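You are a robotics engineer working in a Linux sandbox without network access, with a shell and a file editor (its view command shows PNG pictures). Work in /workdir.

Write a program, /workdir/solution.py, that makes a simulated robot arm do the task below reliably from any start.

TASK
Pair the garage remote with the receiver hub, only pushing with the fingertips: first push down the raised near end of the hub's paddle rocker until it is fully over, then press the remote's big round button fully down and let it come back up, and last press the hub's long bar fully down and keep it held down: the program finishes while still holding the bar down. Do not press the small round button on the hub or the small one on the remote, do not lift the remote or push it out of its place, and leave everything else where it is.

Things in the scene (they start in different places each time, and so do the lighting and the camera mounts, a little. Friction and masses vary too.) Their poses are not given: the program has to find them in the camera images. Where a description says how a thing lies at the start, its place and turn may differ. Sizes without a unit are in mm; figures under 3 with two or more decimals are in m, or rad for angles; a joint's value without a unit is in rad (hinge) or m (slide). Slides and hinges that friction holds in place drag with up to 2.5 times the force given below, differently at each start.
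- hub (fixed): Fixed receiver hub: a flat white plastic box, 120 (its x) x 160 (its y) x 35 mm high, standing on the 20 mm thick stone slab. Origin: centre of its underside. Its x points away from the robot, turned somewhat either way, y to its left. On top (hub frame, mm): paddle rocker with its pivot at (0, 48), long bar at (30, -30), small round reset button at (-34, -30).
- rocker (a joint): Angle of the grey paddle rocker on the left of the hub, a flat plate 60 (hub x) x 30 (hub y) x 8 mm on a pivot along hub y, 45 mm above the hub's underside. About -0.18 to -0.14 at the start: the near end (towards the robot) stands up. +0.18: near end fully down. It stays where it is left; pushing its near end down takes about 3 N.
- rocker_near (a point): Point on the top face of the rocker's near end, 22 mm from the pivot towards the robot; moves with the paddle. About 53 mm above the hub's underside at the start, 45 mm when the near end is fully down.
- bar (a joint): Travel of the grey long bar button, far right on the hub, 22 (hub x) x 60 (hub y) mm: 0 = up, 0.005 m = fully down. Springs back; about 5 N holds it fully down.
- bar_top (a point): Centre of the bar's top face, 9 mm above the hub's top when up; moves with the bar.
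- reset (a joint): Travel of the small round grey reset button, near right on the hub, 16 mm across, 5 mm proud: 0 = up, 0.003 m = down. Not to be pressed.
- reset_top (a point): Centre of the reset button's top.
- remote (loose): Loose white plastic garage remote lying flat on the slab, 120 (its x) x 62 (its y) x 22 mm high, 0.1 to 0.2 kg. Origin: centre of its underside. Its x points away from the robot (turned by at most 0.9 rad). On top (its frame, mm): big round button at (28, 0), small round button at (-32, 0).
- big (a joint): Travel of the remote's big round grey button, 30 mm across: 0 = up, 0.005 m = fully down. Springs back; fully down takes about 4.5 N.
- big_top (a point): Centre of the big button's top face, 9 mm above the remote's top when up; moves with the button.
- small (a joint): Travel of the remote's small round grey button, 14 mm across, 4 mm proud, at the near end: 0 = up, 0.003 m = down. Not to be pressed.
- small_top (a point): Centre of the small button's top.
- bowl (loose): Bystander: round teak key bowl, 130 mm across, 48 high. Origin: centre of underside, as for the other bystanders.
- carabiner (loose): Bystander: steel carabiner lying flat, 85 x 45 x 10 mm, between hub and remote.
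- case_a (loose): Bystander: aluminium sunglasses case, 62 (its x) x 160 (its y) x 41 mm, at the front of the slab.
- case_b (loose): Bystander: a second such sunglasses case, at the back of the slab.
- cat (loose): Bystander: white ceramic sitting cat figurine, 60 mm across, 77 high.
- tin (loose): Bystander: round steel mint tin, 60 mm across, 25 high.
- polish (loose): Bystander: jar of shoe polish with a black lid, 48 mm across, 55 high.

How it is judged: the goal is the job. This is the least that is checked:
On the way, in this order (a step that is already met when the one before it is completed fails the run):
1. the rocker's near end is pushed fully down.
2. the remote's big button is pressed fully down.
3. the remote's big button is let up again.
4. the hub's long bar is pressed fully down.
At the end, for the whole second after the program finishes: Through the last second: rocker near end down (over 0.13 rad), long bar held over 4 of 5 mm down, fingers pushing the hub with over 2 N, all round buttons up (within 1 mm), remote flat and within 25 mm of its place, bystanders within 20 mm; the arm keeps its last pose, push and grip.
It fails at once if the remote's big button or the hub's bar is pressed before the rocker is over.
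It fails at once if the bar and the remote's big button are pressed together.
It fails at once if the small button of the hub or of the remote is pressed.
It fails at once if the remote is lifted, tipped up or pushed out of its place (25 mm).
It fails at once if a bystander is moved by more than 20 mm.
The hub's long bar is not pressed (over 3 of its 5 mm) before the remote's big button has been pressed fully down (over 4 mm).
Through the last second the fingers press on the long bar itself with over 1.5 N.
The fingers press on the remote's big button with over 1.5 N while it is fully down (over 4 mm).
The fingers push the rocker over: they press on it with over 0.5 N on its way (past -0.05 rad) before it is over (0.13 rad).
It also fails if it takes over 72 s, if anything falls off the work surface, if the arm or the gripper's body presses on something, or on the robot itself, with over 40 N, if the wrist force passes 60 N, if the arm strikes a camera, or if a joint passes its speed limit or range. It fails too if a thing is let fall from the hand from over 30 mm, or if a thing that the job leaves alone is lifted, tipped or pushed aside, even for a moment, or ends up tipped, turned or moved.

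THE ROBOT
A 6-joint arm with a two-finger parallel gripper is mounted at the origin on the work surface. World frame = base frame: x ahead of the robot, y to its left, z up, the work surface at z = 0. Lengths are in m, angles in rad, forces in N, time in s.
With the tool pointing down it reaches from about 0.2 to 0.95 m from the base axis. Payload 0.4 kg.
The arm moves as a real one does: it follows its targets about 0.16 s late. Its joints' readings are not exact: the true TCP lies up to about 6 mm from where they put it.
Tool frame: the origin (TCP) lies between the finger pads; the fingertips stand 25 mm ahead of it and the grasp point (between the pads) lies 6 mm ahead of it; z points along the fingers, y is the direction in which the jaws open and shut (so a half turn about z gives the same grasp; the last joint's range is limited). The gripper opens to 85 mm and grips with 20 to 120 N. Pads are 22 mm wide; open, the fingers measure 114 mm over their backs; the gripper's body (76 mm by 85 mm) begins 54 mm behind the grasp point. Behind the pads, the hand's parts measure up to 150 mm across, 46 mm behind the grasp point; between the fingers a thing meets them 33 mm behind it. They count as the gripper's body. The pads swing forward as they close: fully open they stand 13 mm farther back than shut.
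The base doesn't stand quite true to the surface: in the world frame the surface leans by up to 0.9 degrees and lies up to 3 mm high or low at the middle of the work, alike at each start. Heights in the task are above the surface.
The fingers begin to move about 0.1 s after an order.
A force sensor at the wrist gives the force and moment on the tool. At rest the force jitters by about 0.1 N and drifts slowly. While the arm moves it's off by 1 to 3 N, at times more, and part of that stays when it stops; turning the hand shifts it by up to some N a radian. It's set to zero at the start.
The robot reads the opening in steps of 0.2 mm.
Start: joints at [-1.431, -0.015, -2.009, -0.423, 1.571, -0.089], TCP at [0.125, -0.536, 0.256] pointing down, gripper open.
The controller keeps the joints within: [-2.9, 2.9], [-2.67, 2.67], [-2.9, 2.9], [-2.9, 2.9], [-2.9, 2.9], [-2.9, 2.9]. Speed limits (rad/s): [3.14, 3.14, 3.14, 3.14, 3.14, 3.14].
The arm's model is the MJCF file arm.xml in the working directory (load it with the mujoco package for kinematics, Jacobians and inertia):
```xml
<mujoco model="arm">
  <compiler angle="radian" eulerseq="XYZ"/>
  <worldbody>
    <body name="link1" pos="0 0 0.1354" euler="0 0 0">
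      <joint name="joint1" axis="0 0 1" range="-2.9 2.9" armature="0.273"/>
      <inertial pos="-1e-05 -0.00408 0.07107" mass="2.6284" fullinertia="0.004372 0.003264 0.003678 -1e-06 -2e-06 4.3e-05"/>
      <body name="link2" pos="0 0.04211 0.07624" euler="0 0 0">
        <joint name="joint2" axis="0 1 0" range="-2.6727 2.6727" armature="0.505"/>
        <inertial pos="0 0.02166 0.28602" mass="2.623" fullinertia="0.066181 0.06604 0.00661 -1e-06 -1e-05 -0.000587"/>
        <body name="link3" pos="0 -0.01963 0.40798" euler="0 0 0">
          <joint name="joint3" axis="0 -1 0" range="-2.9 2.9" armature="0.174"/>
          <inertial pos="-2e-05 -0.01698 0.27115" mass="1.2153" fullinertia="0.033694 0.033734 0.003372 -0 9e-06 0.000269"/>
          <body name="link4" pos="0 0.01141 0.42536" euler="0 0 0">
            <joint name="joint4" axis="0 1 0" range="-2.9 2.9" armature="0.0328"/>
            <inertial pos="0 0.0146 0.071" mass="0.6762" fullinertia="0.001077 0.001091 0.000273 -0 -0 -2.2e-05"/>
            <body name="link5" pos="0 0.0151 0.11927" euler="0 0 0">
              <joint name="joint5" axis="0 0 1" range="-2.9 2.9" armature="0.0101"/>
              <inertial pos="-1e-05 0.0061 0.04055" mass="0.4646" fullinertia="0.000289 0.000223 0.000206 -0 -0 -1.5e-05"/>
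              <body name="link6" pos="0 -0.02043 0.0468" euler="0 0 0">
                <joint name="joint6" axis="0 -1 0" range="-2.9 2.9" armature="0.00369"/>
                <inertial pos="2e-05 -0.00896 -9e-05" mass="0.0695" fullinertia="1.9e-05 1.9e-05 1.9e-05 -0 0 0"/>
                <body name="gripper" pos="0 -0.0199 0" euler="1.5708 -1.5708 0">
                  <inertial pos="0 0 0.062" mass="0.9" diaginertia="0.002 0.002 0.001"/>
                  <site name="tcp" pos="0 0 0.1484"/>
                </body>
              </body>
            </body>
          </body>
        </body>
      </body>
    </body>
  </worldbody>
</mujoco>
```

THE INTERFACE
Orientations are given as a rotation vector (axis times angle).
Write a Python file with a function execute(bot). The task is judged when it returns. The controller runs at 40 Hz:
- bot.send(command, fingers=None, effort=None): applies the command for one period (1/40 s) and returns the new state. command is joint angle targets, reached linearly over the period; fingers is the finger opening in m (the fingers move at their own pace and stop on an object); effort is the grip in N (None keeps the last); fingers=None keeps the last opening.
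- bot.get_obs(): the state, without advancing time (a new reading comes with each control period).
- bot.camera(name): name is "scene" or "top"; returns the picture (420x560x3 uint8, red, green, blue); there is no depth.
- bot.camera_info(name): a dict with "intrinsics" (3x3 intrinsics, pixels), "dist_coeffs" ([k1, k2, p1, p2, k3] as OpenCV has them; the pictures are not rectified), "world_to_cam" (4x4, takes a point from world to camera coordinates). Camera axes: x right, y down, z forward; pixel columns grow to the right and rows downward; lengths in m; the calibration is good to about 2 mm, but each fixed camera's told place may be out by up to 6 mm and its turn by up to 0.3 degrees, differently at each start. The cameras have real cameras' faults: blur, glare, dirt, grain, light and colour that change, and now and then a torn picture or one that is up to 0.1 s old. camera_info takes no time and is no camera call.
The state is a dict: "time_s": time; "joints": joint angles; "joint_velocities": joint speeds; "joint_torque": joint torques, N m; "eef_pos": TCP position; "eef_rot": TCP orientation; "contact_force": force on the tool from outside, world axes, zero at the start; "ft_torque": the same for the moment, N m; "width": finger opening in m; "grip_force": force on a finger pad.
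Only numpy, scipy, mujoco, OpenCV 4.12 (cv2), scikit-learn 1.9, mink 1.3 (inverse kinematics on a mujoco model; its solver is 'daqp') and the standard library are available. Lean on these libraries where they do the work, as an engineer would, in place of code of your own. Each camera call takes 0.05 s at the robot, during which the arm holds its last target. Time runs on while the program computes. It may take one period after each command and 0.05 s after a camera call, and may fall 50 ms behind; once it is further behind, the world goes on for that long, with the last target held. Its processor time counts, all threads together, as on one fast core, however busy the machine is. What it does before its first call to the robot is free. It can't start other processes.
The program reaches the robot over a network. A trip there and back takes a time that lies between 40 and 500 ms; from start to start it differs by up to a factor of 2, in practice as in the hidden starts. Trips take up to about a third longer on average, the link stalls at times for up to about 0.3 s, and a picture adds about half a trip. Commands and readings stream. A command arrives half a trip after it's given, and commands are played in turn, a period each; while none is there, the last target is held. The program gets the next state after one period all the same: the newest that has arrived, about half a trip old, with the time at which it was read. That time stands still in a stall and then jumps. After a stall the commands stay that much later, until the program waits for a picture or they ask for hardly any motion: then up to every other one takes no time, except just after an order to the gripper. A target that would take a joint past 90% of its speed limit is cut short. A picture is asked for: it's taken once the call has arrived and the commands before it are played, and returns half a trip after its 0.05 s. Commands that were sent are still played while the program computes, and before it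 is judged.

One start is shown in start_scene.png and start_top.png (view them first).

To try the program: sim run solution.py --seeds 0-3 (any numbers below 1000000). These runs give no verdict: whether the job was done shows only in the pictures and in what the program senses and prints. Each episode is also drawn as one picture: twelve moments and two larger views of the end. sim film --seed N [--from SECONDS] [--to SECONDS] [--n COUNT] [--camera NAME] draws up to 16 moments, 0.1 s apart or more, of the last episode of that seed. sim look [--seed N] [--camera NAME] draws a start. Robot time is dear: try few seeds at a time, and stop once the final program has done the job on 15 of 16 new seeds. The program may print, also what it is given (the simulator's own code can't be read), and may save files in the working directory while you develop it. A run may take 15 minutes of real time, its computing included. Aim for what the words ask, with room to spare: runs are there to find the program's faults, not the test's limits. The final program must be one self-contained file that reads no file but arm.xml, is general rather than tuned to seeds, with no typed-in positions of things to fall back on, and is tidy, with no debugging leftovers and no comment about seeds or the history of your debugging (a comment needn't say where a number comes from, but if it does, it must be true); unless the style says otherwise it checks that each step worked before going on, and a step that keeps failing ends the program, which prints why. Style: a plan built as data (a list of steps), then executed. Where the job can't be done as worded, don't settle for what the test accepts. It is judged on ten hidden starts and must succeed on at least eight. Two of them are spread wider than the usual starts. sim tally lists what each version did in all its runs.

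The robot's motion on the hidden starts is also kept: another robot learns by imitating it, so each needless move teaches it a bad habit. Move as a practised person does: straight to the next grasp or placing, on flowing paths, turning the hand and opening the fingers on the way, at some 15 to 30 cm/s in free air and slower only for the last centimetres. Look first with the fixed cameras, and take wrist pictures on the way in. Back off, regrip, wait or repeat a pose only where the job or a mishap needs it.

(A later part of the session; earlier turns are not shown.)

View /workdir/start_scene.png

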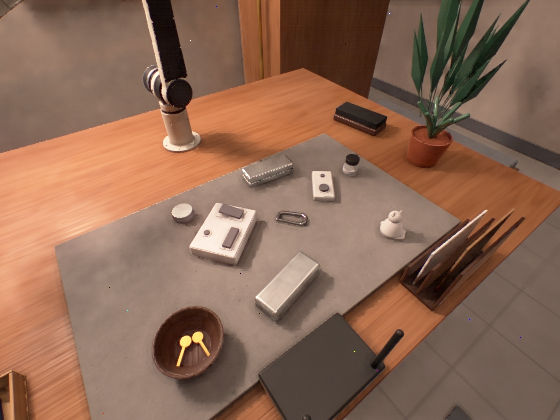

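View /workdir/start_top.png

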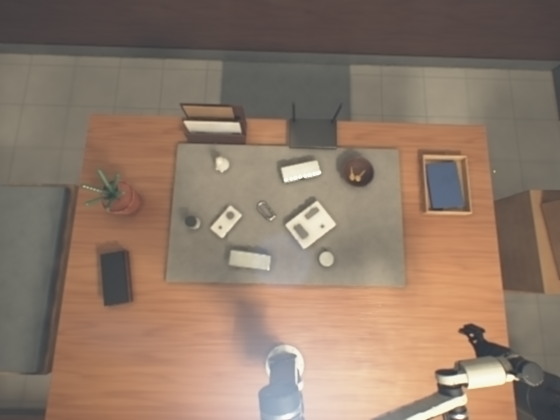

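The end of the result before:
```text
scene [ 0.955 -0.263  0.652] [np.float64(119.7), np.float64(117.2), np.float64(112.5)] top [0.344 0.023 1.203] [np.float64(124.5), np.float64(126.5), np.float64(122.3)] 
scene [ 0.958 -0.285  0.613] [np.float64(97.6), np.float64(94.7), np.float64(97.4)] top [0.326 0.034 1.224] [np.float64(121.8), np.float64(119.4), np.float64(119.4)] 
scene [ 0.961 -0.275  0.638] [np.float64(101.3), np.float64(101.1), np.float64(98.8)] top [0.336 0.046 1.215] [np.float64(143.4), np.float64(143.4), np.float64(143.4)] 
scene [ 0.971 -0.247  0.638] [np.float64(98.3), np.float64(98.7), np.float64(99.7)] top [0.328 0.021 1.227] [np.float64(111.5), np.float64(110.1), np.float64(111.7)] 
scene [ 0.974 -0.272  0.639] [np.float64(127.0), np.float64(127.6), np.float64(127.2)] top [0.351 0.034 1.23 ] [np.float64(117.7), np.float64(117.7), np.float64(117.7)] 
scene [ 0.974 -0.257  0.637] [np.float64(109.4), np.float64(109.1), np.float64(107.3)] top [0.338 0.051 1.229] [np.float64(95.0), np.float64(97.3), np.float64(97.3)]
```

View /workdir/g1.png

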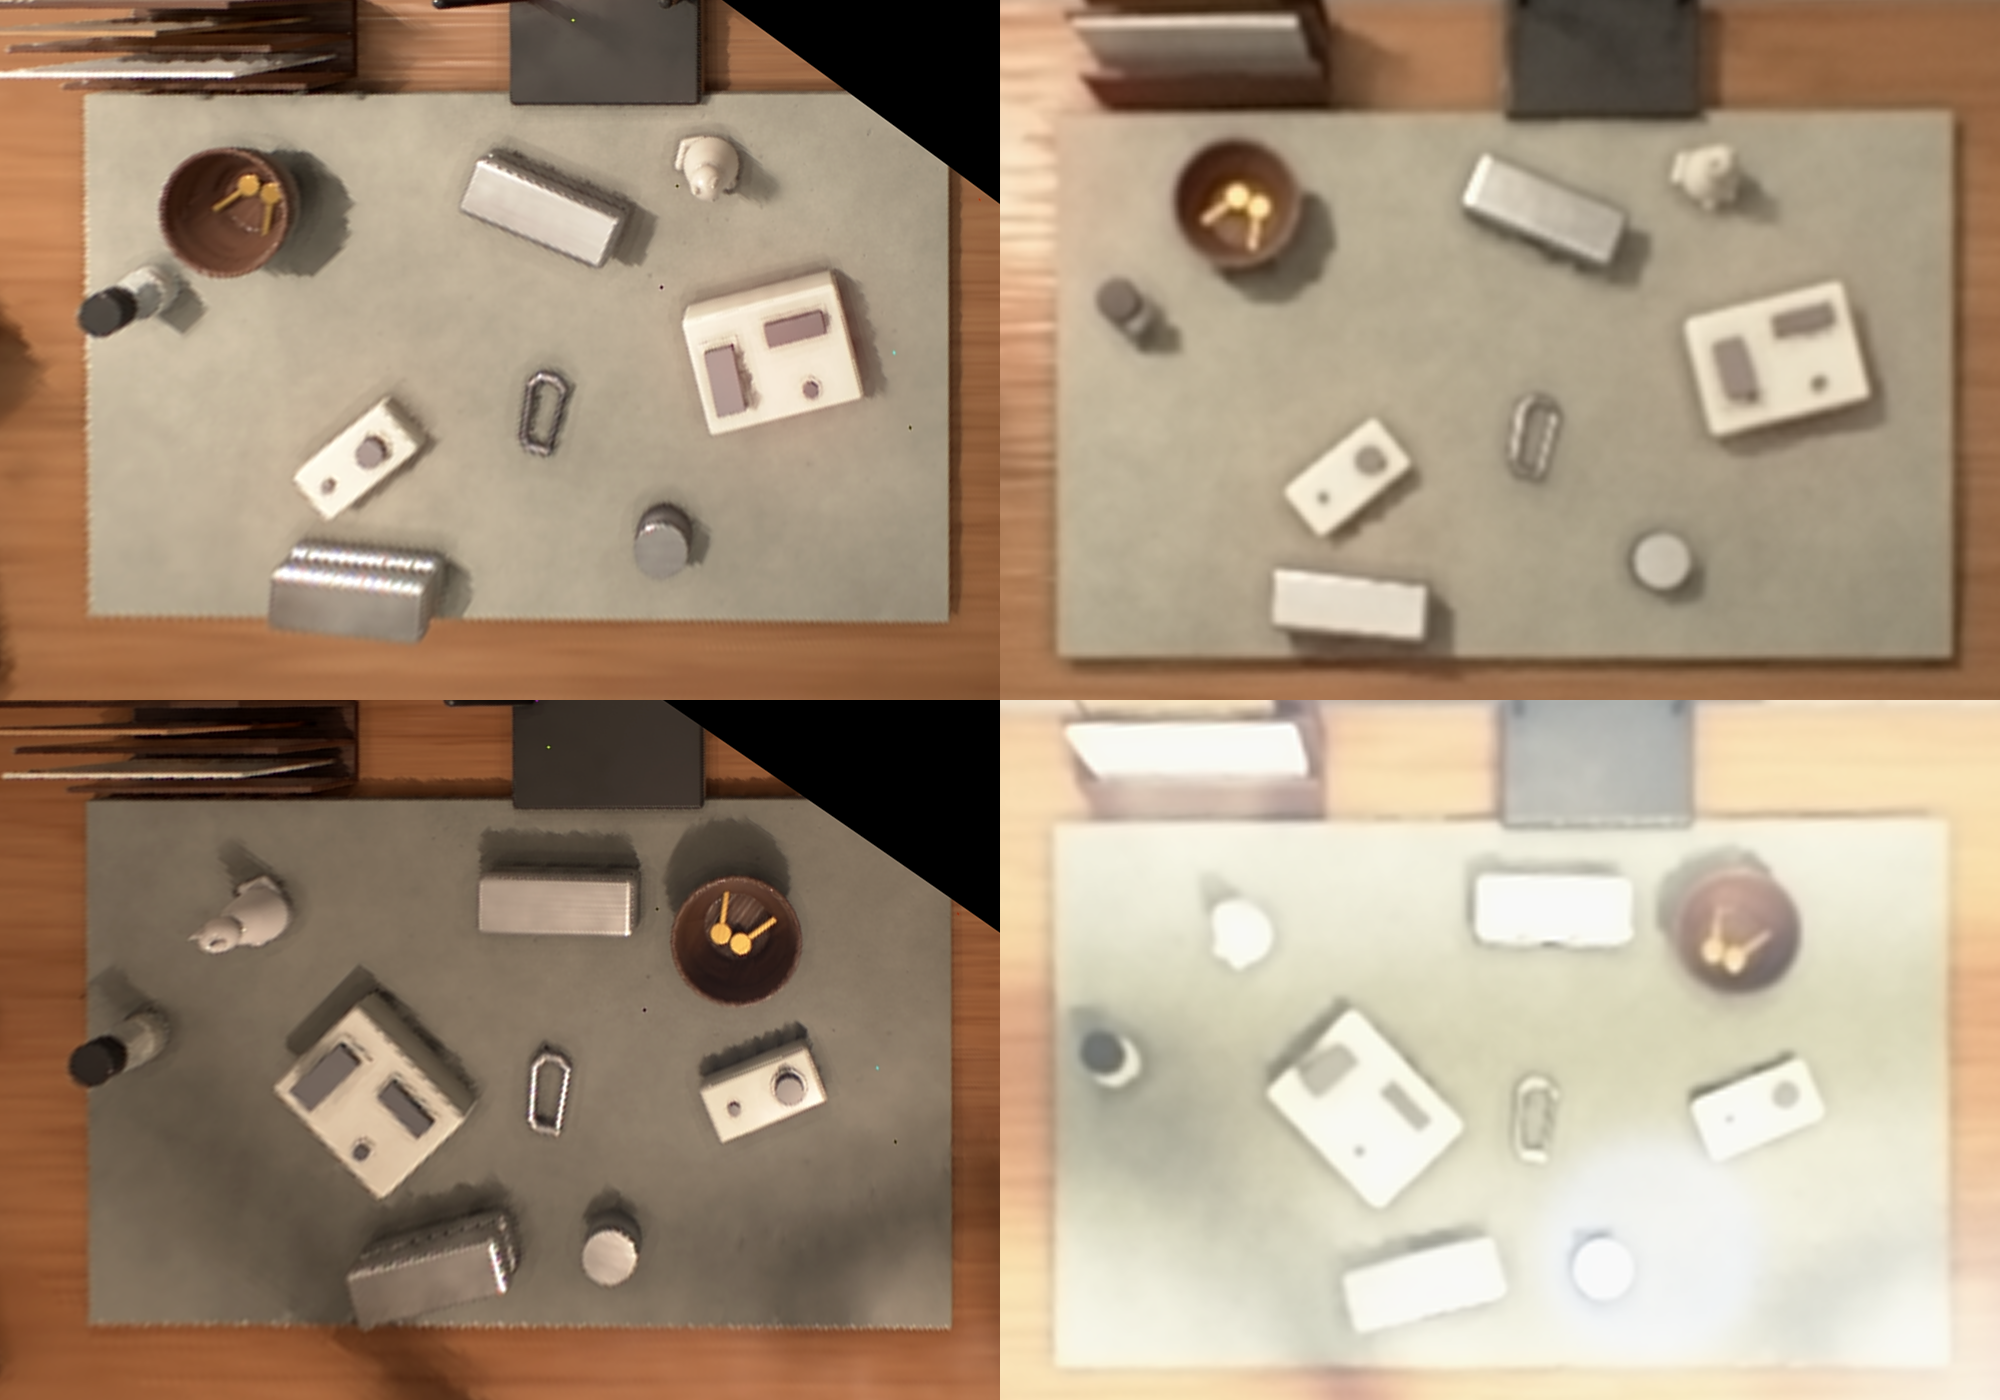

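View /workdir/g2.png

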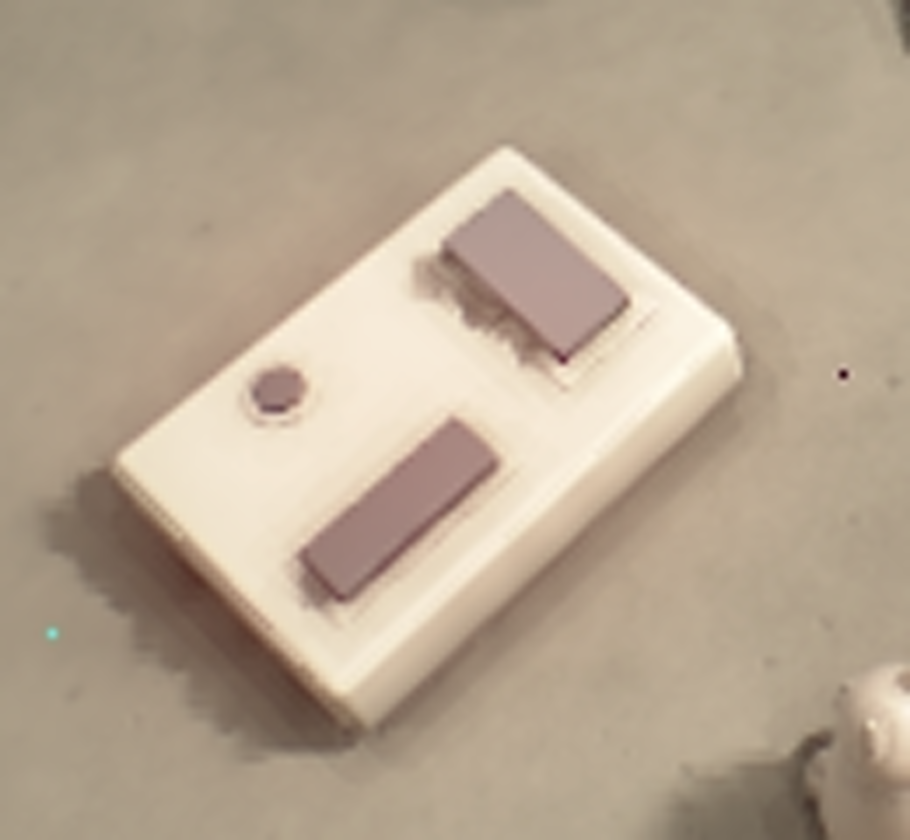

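```bash
cd /workdir; cat > perc.py <<'E'
from dataclasses import dataclass

import cv2
import numpy as np
from scipy.optimize import least_squares

cv2.setNumThreads(1)

# ------------------------------------------------------------------ the things

SLAB = 0.020


@dataclass(frozen=True)
class Face:
    """A top face in its thing's frame: a rectangle, or a disc if `half` is one radius."""
    centre: tuple
    half: tuple
    height: float
    slope: float = 0.0

    def distance(self, x, y):
        """Signed distance from the outline, negative inside."""
        x, y = x - self.centre[0], y - self.centre[1]
        if len(self.half) == 1:
            return np.hypot(x, y) - self.half[0]
        return np.maximum(np.abs(x) - self.half[0], np.abs(y) - self.half[1])


@dataclass(frozen=True)
class Thing:
    name: str
    body: Face
    buttons: tuple


ROCKER = Face((0.0, 0.048), (0.030, 0.015), 0.049, slope=-0.16)
BAR = Face((0.030, -0.030), (0.011, 0.030), 0.044)
RESET = Face((-0.034, -0.030), (0.008,), 0.040)
BIG = Face((0.028, 0.0), (0.015,), 0.031)
SMALL = Face((-0.032, 0.0), (0.007,), 0.026)
HUB = Thing("hub", Face((0, 0), (0.060, 0.080), 0.035), (ROCKER, BAR, RESET))
REMOTE = Thing("remote", Face((0, 0), (0.060, 0.031), 0.022), (BIG, SMALL))


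class StepFailed(Exception):
    pass


def rot_z(angle):
    c, s = np.cos(angle), np.sin(angle)
    return np.array([[c, -s, 0], [s, c, 0], [0, 0, 1]])


# ------------------------------------------------------------------ vision

CELL = 0.004
SEARCH_X = np.arange(0.15, 1.0, CELL)
SEARCH_Y = np.arange(-0.6, 0.6, CELL)
SEARCH_YAWS = np.arange(-1.32, 1.33, 0.12)


class View:
    """One calibrated grey picture."""

    def __init__(self, picture, info):
        self.grey = picture.astype(np.float32).mean(axis=2)
        self.K = np.array(info["intrinsics"], float)
        self.dist = np.array(info["dist_coeffs"], float)
        pose = np.array(info["world_to_cam"], float)
        self.R, self.t = pose[:3, :3], pose[:3, 3]
        self.eye = -self.R.T @ self.t

    def project(self, points):
        cam = points @ self.R.T + self.t
        x, y = cam[..., 0] / cam[..., 2], cam[..., 1] / cam[..., 2]
        k1, k2, p1, p2, k3 = self.dist
        r2 = x * x + y * y
        radial = 1 + r2 * (k1 + r2 * (k2 + r2 * k3))
        u = x * radial + 2 * p1 * x * y + p2 * (r2 + 2 * x * x)
        v = y * radial + 2 * p2 * x * y + p1 * (r2 + 2 * y * y)
        return np.stack([u, v], -1) * np.diag(self.K)[:2] + self.K[:2, 2]

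    def sample(self, points):
        pixels = self.project(points).astype(np.float32)
        return cv2.remap(self.grey, pixels, None, cv2.INTER_LINEAR, borderMode=cv2.BORDER_REPLICATE)


def plane(xs, ys, z):
    x, y = np.meshgrid(xs, ys, indexing="ij")
    return np.stack([x, y, np.full_like(x, z)], -1)


def cover(distance, blur):
    return 0.5 - 0.5 * np.tanh(distance / blur)


def search(thing, views):
    """Coarse (x, y, yaw): the best match of the thing's top in all views together."""
    nx, ny = (int(h / CELL) + 2 for h in thing.body.half)
    x, y = np.meshgrid(np.arange(-nx, nx + 1) * CELL, np.arange(-ny, ny + 1) * CELL, indexing="ij")
    template = 0.6 * cover(thing.body.distance(x, y), CELL)
    for button in thing.buttons:
        template -= cover(button.distance(x, y), CELL)
    template = template.astype(np.float32)
    grid = plane(SEARCH_X, SEARCH_Y, SLAB + thing.body.height + 0.005)
    maps = [view.sample(grid) for view in views]
    size = len(SEARCH_Y)
    middle = np.array([len(SEARCH_Y), len(SEARCH_X)]) / 2
    best = (-np.inf, None)
    for yaw in SEARCH_YAWS:
        to_map = np.zeros((2, 3))
        to_map[:, :2] = rot_z(-yaw)[:2, :2]
        to_map[:, 2] = middle - to_map[:, :2] @ [size / 2, size / 2]
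        score = 0
        for flat in maps:
            turned = cv2.warpAffine(flat, to_map, (size, size), flags=cv2.INTER_LINEAR | cv2.WARP_INVERSE_MAP,
                                    borderMode=cv2.BORDER_REFLECT)
            match = cv2.matchTemplate(turned, template, cv2.TM_CCOEFF_NORMED)
            score = score + cv2.dilate(match, np.ones((3, 3), np.uint8)) + 0.1 * match
        _, peak, _, (col, row) = cv2.minMaxLoc(score)
        if peak > best[0]:
            col, row = to_map @ [col + ny, row + nx, 1]
            best = (peak, np.array([SEARCH_X[0] + row * CELL, SEARCH_Y[0] + col * CELL, yaw]))
    return best[1], best[0]/2.2


def fit(thing, view, guess):
    """Refine (x, y, yaw) in one view by fitting a drawing of the thing; also gives the share explained."""
    top = SLAB + thing.body.height
    hx, hy = (h + 0.016 for h in thing.body.half)
    points = plane(np.arange(-hx, hx, 0.0025), np.arange(-hy, hy, 0.0025), top) @ rot_z(guess[2]).T
    points[..., :2] += guess[:2]
    seen = view.sample(points).ravel().astype(float)
    points = points.reshape(-1, 3)
    rays = (points - view.eye) / (top - view.eye[2])
    blur = 0.9 * np.linalg.norm(points[0] - view.eye) / view.K[0, 0]
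    across = (points[:, :2] - guess[:2]) / 0.1

    def layers(pose):
        turn = rot_z(pose[2])
        px, py, _ = ((points - [pose[0], pose[1], 0]) @ turn).T
        rx, ry, _ = (rays @ turn).T

        def outline(face, drop=0.0):
            rise = (face.height - drop - thing.body.height + face.slope * (px - face.centre[0])) / (1 - face.slope * rx)
            return face.distance(px + rise * rx, py + rise * ry)

        lid = cover(outline(thing.body), blur)
        hull = cover(np.min([outline(thing.body, d) for d in np.linspace(0, thing.body.height, 4)], 0), blur)
        caps = sum(cover(outline(b), blur) for b in thing.buttons)
        stems = sum(cover(np.minimum(outline(b), outline(b, 0.005)), blur) for b in thing.buttons)
        front = (hull - lid) * cover(thing.body.half[0] - np.abs(px) - (thing.body.half[1] - np.abs(py)), blur)
        return np.column_stack([np.ones_like(lid), across, lid, hull - lid, front, caps, stems - caps])

    def residual(pose):
        basis = layers(pose)
        shades = np.linalg.solve(basis.T @ basis + 1e-2 * np.eye(basis.shape[1]), basis.T @ seen)
        return (basis @ shades - seen) / seen.std()

    result = least_squares(residual, guess, x_scale=[1, 1, 15], loss="soft_l1", f_scale=0.3, ftol=1e-3, max_nfev=12)
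    return result.x, 1 - np.mean(result.fun ** 2)
E
cat > t.py <<'E'
import pickle,glob,time,sys
from perc import *
np.set_printoptions(precision=1,suppress=True,linewidth=200)
D=[pickle.load(open(f,'rb')) for f in sorted(glob.glob('data/c*.pkl'))]
tiles=[];E=[]
for i,d in enumerate(D):
  V=[View(d[n][0],d[n+'_info']) for n in('scene','top')]
  for th in (HUB,REMOTE):
    t=time.process_time();g,s=search(th,V);t1=time.process_time();F=[fit(th,v,g) for v in V];t2=time.process_time()
    rep=[np.std([fit(th,View(im,d[n+'_info']),g)[0] for im in d[n]],0)[:2].max()*1e3 for n in('scene','top')]
    e=(F[0][0]-F[1][0])*1e3;E.append(e)
    print(i,th.name,'%.2f'%s,F[1][0]*1e3,'g',(g-F[1][0])*1e3,'sc-top',e,'q %.2f %.2f'%(F[0][1],F[1][1]),'rep',np.array(rep),'t %.2f %.2f'%(t1-t,t2-t1))
    for v,(p,_),n in zip(V,F,('scene','top')):
      c=v.project(np.array([p[0],p[1],.05]));S=3 if n=='scene' else 4.5;M=np.array([[S,0,110-S*c[0]],[0,S,110-S*c[1]]])
      im=cv2.warpAffine(d[n][0],M,(220,220),flags=cv2.INTER_CUBIC)
      for f in (th.body,)+th.buttons:
        o=np.array([[1,1],[1,-1],[-1,-1],[-1,1]])*f.half if len(f.half)==2 else np.array([[np.cos(a),np.sin(a)] for a in np.arange(0,6.28,.5)])*f.half[0]
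        P=np.c_[o+f.centre,SLAB+f.height+f.slope*o[:,0]]@rot_z(p[2]).T+[p[0],p[1],0]
        cv2.polylines(im,[((v.project(P)*S+M[:,2])*16).astype('i4')],True,(255,0,0),1,cv2.LINE_AA,4)
      tiles.append(im)
E=np.array(E);print(E[::2].mean(0),E[::2].std(0),E[1::2].mean(0),E[1::2].std(0))
cv2.imwrite('g1.png',np.vstack([np.hstack(tiles[i:i+8]) for i in range(0,len(tiles),8)])[...,::-1])
E
OMP_NUM_THREADS=1 python3 t.py
```

View /workdir/g1.png

```text
0 hub 0.75 [ 532.1  257.9 -394.6] g [-4.5 -0.3 34.6] sc-top [-11.1   3.7  12.5] q 0.87 0.89 rep [0.1 0.1] t 0.08 0.04
0 remote 0.80 [ 603.6 -251.6  540.5] g [ -3.7  -2.1 -60.5] sc-top [-9.3 -3.5 -3.7] q 0.91 0.93 rep [0.1 0. ] t 0.07 0.02
1 hub 0.73 [ 517.8 -107.2  140.6] g [  3.1  -4.2 -20.6] sc-top [  8.2 -12.    1.8] q 0.81 0.91 rep [0. 0.] t 0.08 0.04
1 remote 0.72 [611.1 249.3  89.3] g [ 4.1 -6.9 30.7] sc-top [  9.9 -10.5  -8.6] q 0.89 0.91 rep [0. 0.] t 0.07 0.03
2 hub 0.83 [ 494.5 -177.2 -361.5] g [ 1.2 -2.   1.5] sc-top [ 1.7 -2.6  5.5] q 0.88 0.94 rep [0. 0.] t 0.09 0.02
2 remote 0.82 [ 454.1  291.2 -900.7] g [  1.    0.1 -59.3] sc-top [1.5 0.5 0.8] q 0.91 0.92 rep [0. 0.] t 0.07 0.04
3 hub 0.82 [ 550.6  230.6 -558.7] g [  1.5   3.8 -41.3] sc-top [-0.1  5.1  2.2] q 0.89 0.94 rep [0. 0.] t 0.08 0.03
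3 remote 0.88 [ 477.4  -68.9 -110.5] g [ 1.6 -0.  -9.5] sc-top [ 0.  -0.2  5.4] q 0.90 0.95 rep [0. 0.] t 0.07 0.02
4 hub 0.76 [ 591.5 -278.1  246. ] g [ 2.5  2.5 -6. ] sc-top [-0.2  4.8 -5.5] q 0.81 0.90 rep [0.1 0. ] t 0.08 0.04
4 remote 0.81 [ 473.5  153.3 -887.5] g [ 3.2 -0.6 47.5] sc-top [3.9 2.1 3.3] q 0.86 0.92 rep [0. 0.] t 0.07 0.02
5 hub 0.82 [512.  261.3 152.6] g [ -3.9   0.4 -32.6] sc-top [ -5.8   0.7 -11.9] q 0.80 0.87 rep [0. 0.] t 0.08 0.04
5 remote 0.83 [  517.5  -157.  -1037.7] g [  0.1   3.3 -42.3] sc-top [-4.2  2.3 -7.7] q 0.89 0.95 rep [0.  0.1] t 0.06 0.02
6 hub 0.82 [442.9 247.  468.1] g [ 3.8  1.3 11.9] sc-top [ 5.5  3.9 -3.6] q 0.85 0.88 rep [0.1 0. ] t 0.08 0.04
6 remote 0.84 [528.1 -99.4  62.8] g [ 3.4  1.4 57.2] sc-top [ 3.5  2.2 -1.2] q 0.90 0.94 rep [0. 0.] t 0.07 0.02
7 hub 0.73 [525.6 211.1 387. ] g [  5.7  -1.4 -27. ] sc-top [ 11.1  -2.6 -12.4] q 0.80 0.93 rep [0. 0.] t 0.08 0.04
7 remote 0.77 [ 564.6 -236.6 -361.9] g [3.6 0.2 1.9] sc-top [ 7.1  3.3 -1.7] q 0.84 0.94 rep [0. 0.] t 0.07 0.02
8 hub 0.81 [ 608.3 -190.9 -117.7] g [ 1.3  1.5 -2.3] sc-top [ -1.8   3.7 -13. ] q 0.81 0.90 rep [0. 0.] t 0.08 0.03
8 remote 0.82 [452.6 201.3 682.1] g [ 3.5  2.2 37.9] sc-top [  3.    4.3 -31.1] q 0.86 0.92 rep [0. 0.] t 0.07 0.02
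9 hub 0.73 [ 632.9 -109.8  524.4] g [ -5.    1.5 -44.4] sc-top [-11.5  -0.   -2.1] q 0.80 0.85 rep [0.  0.2] t 0.08 0.05
9 remote 0.75 [607.  111.7 389.9] g [ -4.9   0.7 -29.9] sc-top [-11.   -0.1   5.2] q 0.88 0.80 rep [0.  0.1] t 0.06 0.02
10 hub 0.77 [ 574.5  144.4 -207.7] g [  0.7   4.1 -32.3] sc-top [2.8 5.9 6.5] q 0.82 0.91 rep [0. 0.] t 0.08 0.04
10 remote 0.84 [ 508.8 -159.8  340.3] g [ 2.3  2.9 19.7] sc-top [3.  2.8 7.1] q 0.90 0.95 rep [0. 0.] t 0.07 0.02
11 hub 0.75 [ 542.   135.7 -804.7] g [  1.6  -3.6 -35.3] sc-top [ 5.2 -3.3 -5.1] q 0.88 0.85 rep [0.  0.6] t 0.08 0.03
11 remote 0.74 [  544.3  -261.5 -1176. ] g [  0.2   0.3 -24. ] sc-top [ 2.5 -1.4 -9.3] q 0.88 0.77 rep [0.  0.8] t 0.06 0.02
12 hub 0.80 [ 532.6 -169.3  126.8] g [ 4.  -4.7 -6.8] sc-top [  5.7  -5.3 -10.4] q 0.87 0.88 rep [0.  0.1] t 0.08 0.04
12 remote 0.80 [ 569.1  223.  -519.2] g [ 3.4 -4.7 39.2] sc-top [ 8.1 -9.8  0. ] q 0.89 0.90 rep [0. 0.] t 0.06 0.02
13 hub 0.82 [526.9 -90.2 150. ] g [ -0.4  -0.4 -30. ] sc-top [-6.1 -3.  -6.8] q 0.85 0.90 rep [0. 0.] t 0.08 0.03
13 remote 0.81 [ 592.3  298.9 -397.4] g [ 0.  -5.8 37.4] sc-top [-4.4 -5.5  2.8] q 0.84 0.94 rep [0. 0.] t 0.07 0.02
14 hub 0.70 [ 500.2 -129.6  438.3] g [ 1.  -4.  41.7] sc-top [ 0.9 -3.7 -1.3] q 0.88 0.84 rep [0.4 0.1] t 0.08 0.04
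14 remote 0.83 [615.5 291.9 825.2] g [ 1.3 -0.8 14.8] sc-top [  1.2  -3.1 -24. ] q 0.88 0.90 rep [0.1 0.1] t 0.07 0.02
15 hub 0.79 [ 521.5   79.8 -274.9] g [ 3.6 -1.4 34.9] sc-top [  3.5  -5.3 -10.6] q 0.90 0.92 rep [0. 0.] t 0.08 0.04
15 remote 0.83 [ 635.3 -173.  -339.3] g [ -1.5  -2.6 -20.7] sc-top [ 0.8 -4.9 -1.5] q 0.90 0.91 rep [0. 0.] t 0.07 0.02
16 hub 0.79 [ 521.  -306.5  106.4] g [ 3.   2.1 13.6] sc-top [ 8.3  9.4 -5.5] q 0.86 0.89 rep [0.1 0. ] t 0.08 0.03
16 remote 0.82 [598.3 171.2 823.7] g [ 8.   0.4 16.3] sc-top [11.3  4.4  4.4] q 0.90 0.94 rep [0.  0.1] t 0.06 0.03
17 hub 0.66 [488.  126.6 -34.7] g [ 8.  -6.6 34.7] sc-top [10.5 -5.9  4.3] q 0.70 0.84 rep [0. 0.] t 0.08 0.03
17 remote 0.81 [ 515.2 -120.3  295. ] g [  8.8  -3.6 -55. ] sc-top [11.6 -8.2 -5.8] q 0.88 0.88 rep [0. 0.] t 0.07 0.02
18 hub 0.76 [ 480.1 -281.8 -839.9] g [ 1.1 -2.  -0.1] sc-top [ 3.4 -1.7 -3.2] q 0.87 0.87 rep [0. 0.] t 0.08 0.03
18 remote 0.73 [ 576.8  120.5 -213.1] g [  3.4  -2.1 -26.9] sc-top [ 6.8 -3.8 -3.4] q 0.89 0.73 rep [0. 0.] t 0.07 0.02
19 hub 0.79 [ 429.1 -261.4 -301.8] g [ -3.7  -2.5 -58.2] sc-top [-9.4 -3.9 -7.8] q 0.87 0.95 rep [0. 0.] t 0.08 0.04
19 remote 0.79 [448.6 252.2 184.8] g [ 0.6 -3.3 55.2] sc-top [ -4.2  -2.9 -16.3] q 0.87 0.96 rep [0. 0.] t 0.06 0.02
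[ 1.  -0.6 -3.3] [6.7 5.  6.9] [ 2.1 -1.6 -4.2] [6.2 4.4 9.7]
```

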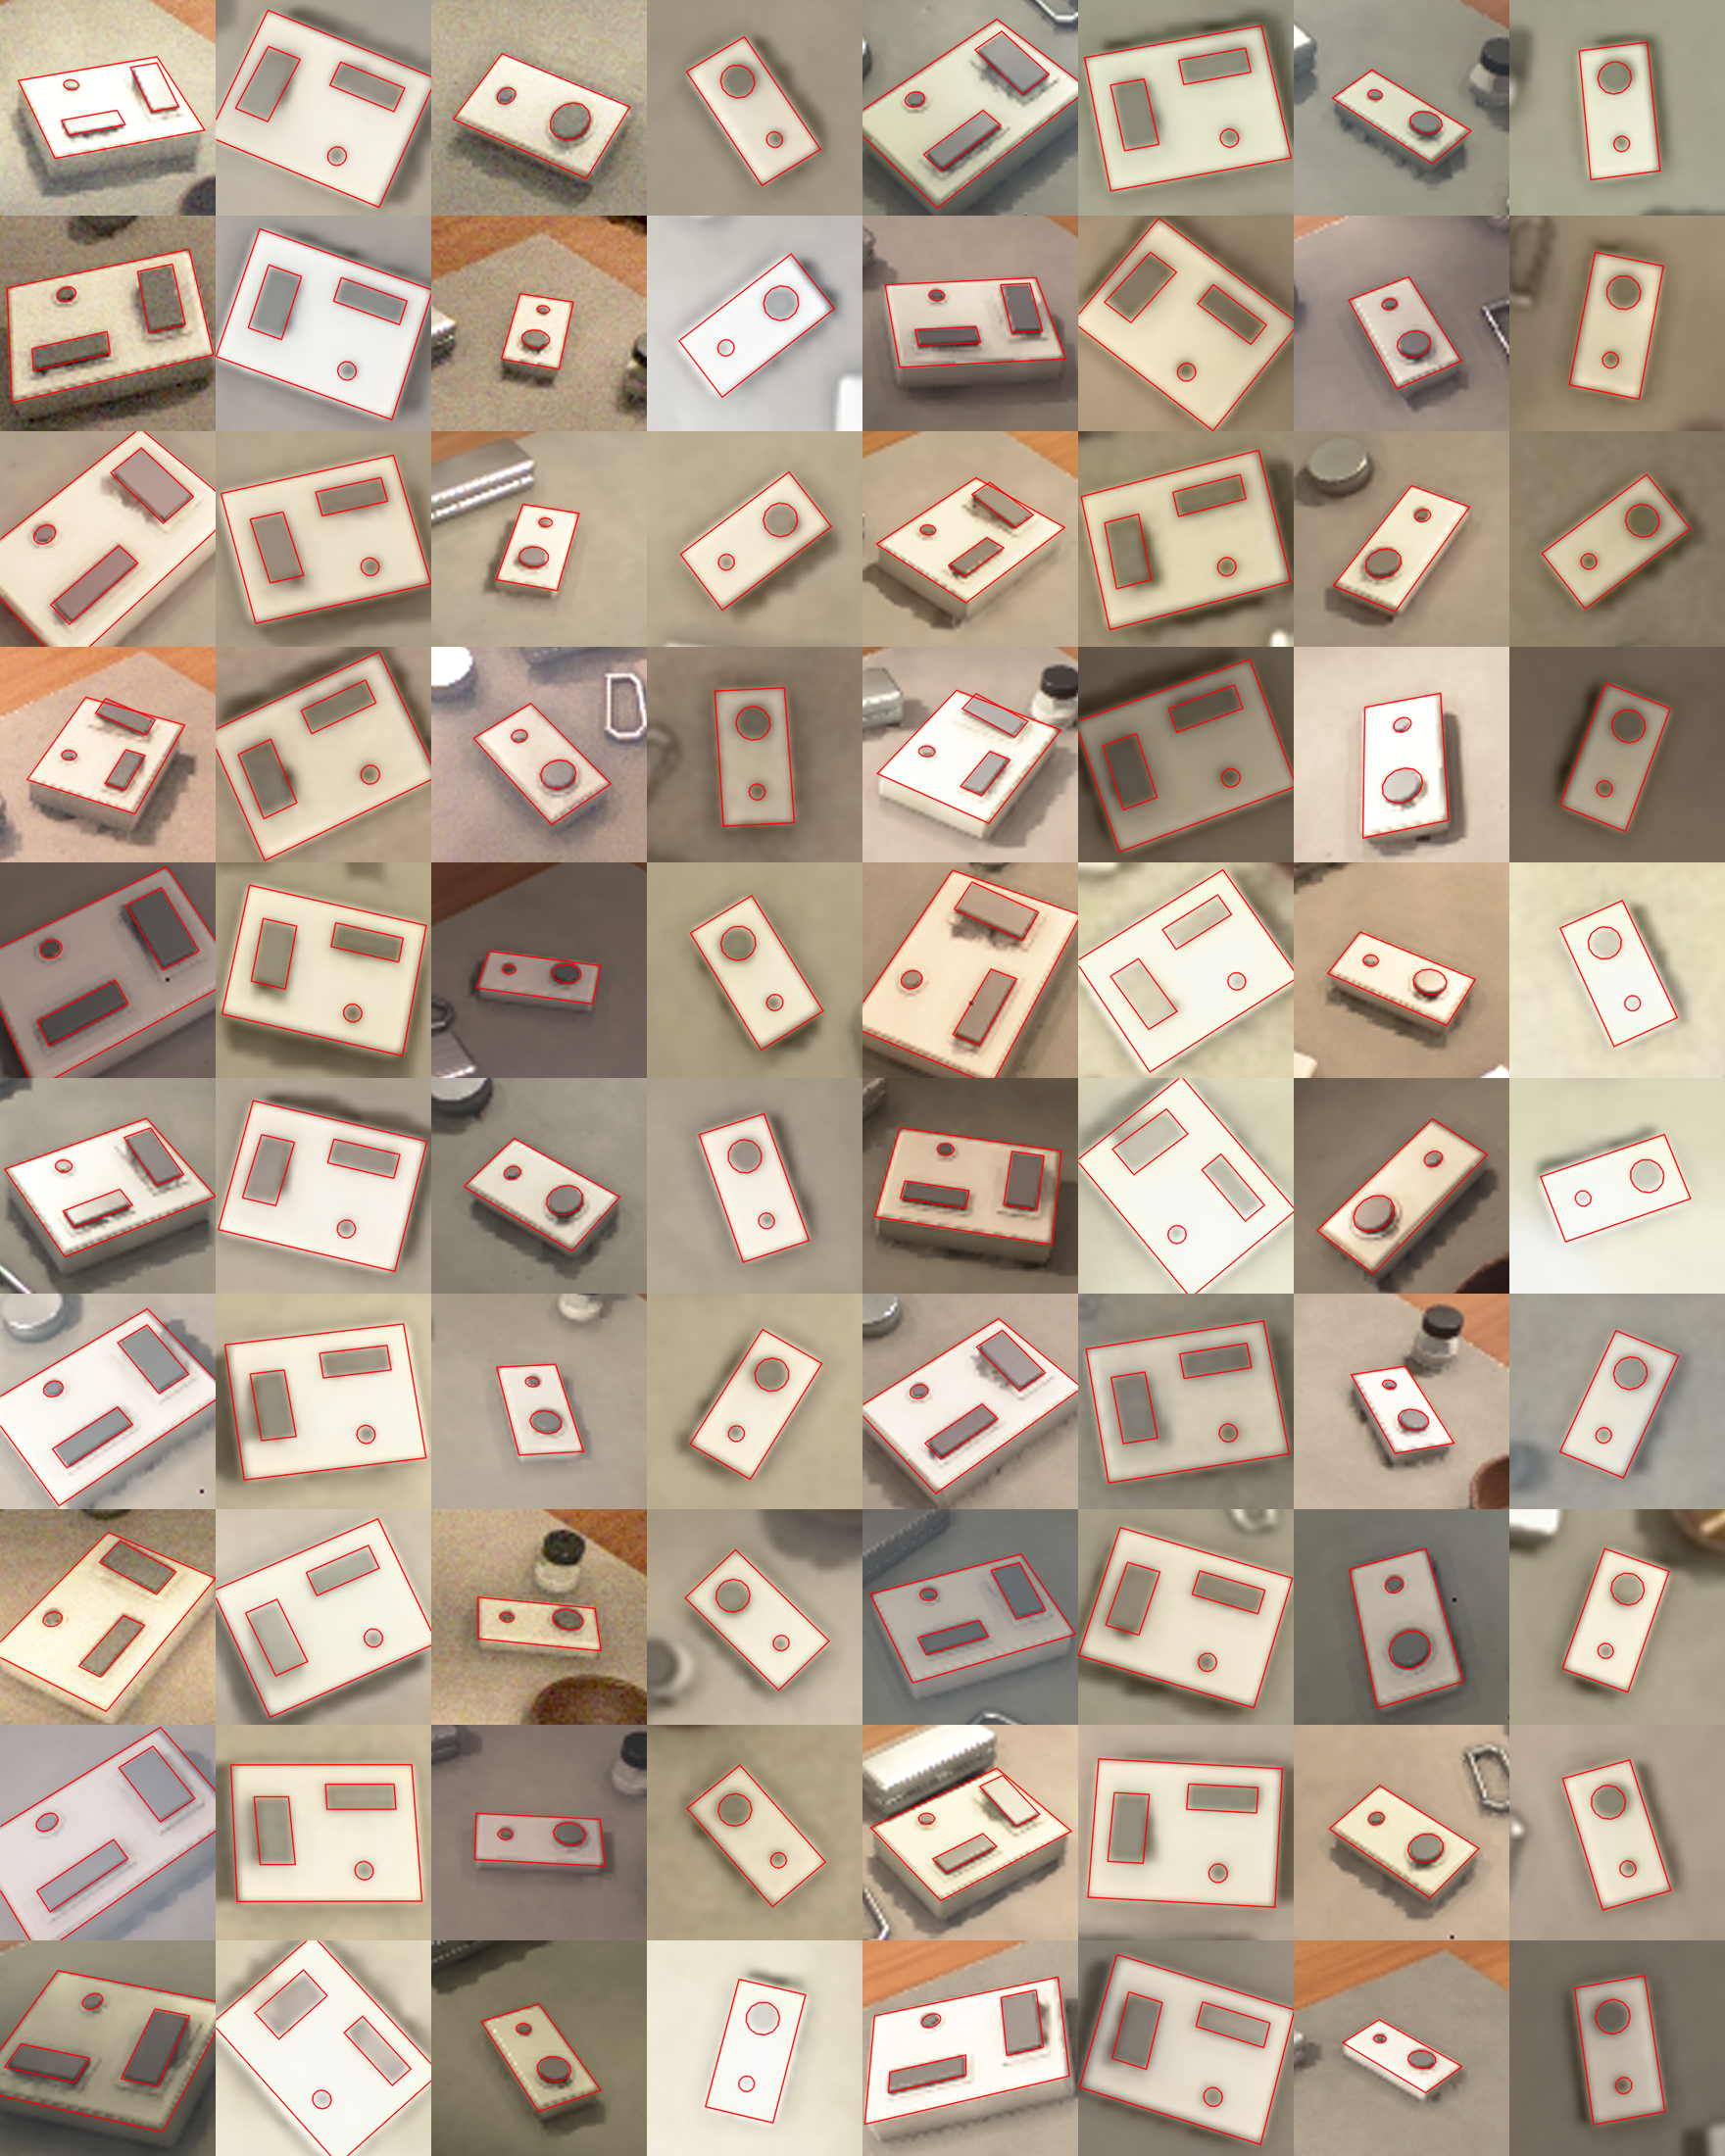

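```bash
cd /workdir; cat > probe_tail.py <<'E'

import mujoco, mink, pickle, os
from scipy.spatial.transform import Rotation as Rot, Slerp
def execute(bot):
    model=mujoco.MjModel.from_xml_path('arm.xml');cfg=mink.Configuration(model)
    task=mink.FrameTask('tcp','site',1.0,1.0)
    V=[View(bot.camera(n),bot.camera_info(n)) for n in('scene','top')]
    P={}
    for th in (HUB,REMOTE):
        g,s=search(th,V);P[th.name]=np.mean([fit(th,v,g)[0] for v in V],0)
    o=bot.get_obs();cfg.update(o['joints']);R=Rot.from_rotvec(o['eef_rot']);p=o['eef_pos']+R.apply([0,0,.025])
    log=[]
    def send(p,R,tag):
        task.set_target(mink.SE3.from_rotation_and_translation(mink.SO3.from_matrix(R.as_matrix()),p-R.apply([0,0,.025])))
        for _ in range(2): cfg.integrate_inplace(mink.solve_ik(cfg,[task],1.0,'daqp',damping=1e-6),1.0)
        o=bot.send(cfg.q.copy(),fingers=0.0,effort=40)
        log.append(dict(o,cmd=p.copy(),tag=tag,q=cfg.q.copy(),tip=o['eef_pos']+Rot.from_rotvec(o['eef_rot']).apply([0,0,.025])));return o
    def go(p1,R1,T,tag):
        nonlocal p,R
        sl=Slerp([0,1],Rot.concatenate([R,R1]))
        for u in np.linspace(0,1,int(T*40))[1:]:
            s=u**3*(10-15*u+6*u*u);send(p+(p1-p)*s,sl(min(s,1)),tag)
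        p,R=p1.copy(),R1
    yaw=P['hub'][2]
    for k,(n,loc,tilt) in enumerate((('hub',(-.020,.048,.053),0.18),('remote',(.028,0,.031),0),('hub',(.03,-.03,.044),0))):
        t=rot_z(P[n][2])@loc+[P[n][0],P[n][1],SLAB]
        R1=Rot.from_euler('z',yaw)*Rot.from_euler('y',-tilt)*Rot.from_euler('x',np.pi)
        go(np.r_[t[:2],.13],R1,3.5 if k==0 else 2.2,'fly');go(t+[0,0,.015],R1,.8,'fly')
        while True:
            p=p-[0,0,.008/40];o=send(p,R,k)
            if o['contact_force'][2]>13 or p[2]<t[2]-.03:break
        for _ in range(30):send(p,R,k)
        print(t,log[-1]['tip'],p,o['contact_force'],o['width'])
        if k<2:
            for _ in range(50):p=p+[0,0,.012/40];send(p,R,k)
            go(np.r_[t[:2],.13],R1,.8,'fly')
    pickle.dump(log,open('data/l%02d.pkl'%len([f for f in os.listdir('data') if f[0]=='l']),'wb'))
E
cat perc.py probe_tail.py > probe.py; sim run probe.py --seeds 0-1; ls pics; python3 -c "import matplotlib"
```

```text
seed 0: ran (29.34 s, 0.26 s of it while the program computed)
  peaks (forces smoothed over 0.04 s; joint_speed as a share of its limit): {'wrist_N': 50.25, 'joint_speed': 0.51}
  printed:
    [0.52624279 0.31174277 0.073     ] [0.52601929 0.31272869 0.06089426] [0.52624279 0.31174277 0.0578    ] [-14.50443387  -4.56297534  13.3249759 ] 0.0
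    [ 0.62294533 -0.23898295  0.051     ] [ 0.62608559 -0.24056431  0.04607849] [ 0.62294533 -0.23898295  0.04      ] [-6.19885884  1.3526083  13.16875891] 0.0
    [0.54298476 0.22061809 0.064     ] [0.54353484 0.22098728 0.05538841] [0.54298476 0.22061809 0.05      ] [-16.20506326  -6.06916751  18.98746076] 0.0
seed 1: ran (28.78 s, 0.25 s of it while the program computed)
  peaks (forces smoothed over 0.04 s; joint_speed as a share of its limit): {'wrist_N': 45.66, 'joint_speed': 0.23}
  printed:
    [ 0.49537133 -0.06848808  0.073     ] [ 0.49516878 -0.0688447   0.06426464] [ 0.49537133 -0.06848808  0.0614    ] [-13.4268432    1.35130612  14.49767872] -0.0
    [0.64399518 0.24647298 0.051     ] [0.64733806 0.24780039 0.04278601] [0.64399518 0.24647298 0.0364    ] [-3.56959459  0.44487913 13.00031699] 0.0
    [ 0.55587186 -0.13865706  0.064     ] [ 0.55624526 -0.13882921  0.05814113] [ 0.55587186 -0.13865706  0.0548    ] [-10.4036834    3.95656185  13.50522265] -0.0
seed 0 drawn, picture: /workdir/pics/film_22_0.png
seed 1 drawn, picture: /workdir/pics/film_22_1.png
2 run
film_22_0.png
film_22_1.png
look_1.png
Traceback (most recent call last):
  File "<string>", line 1, in <module>
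    import matplotlib
ModuleNotFoundError: No module named 'matplotlib'
```

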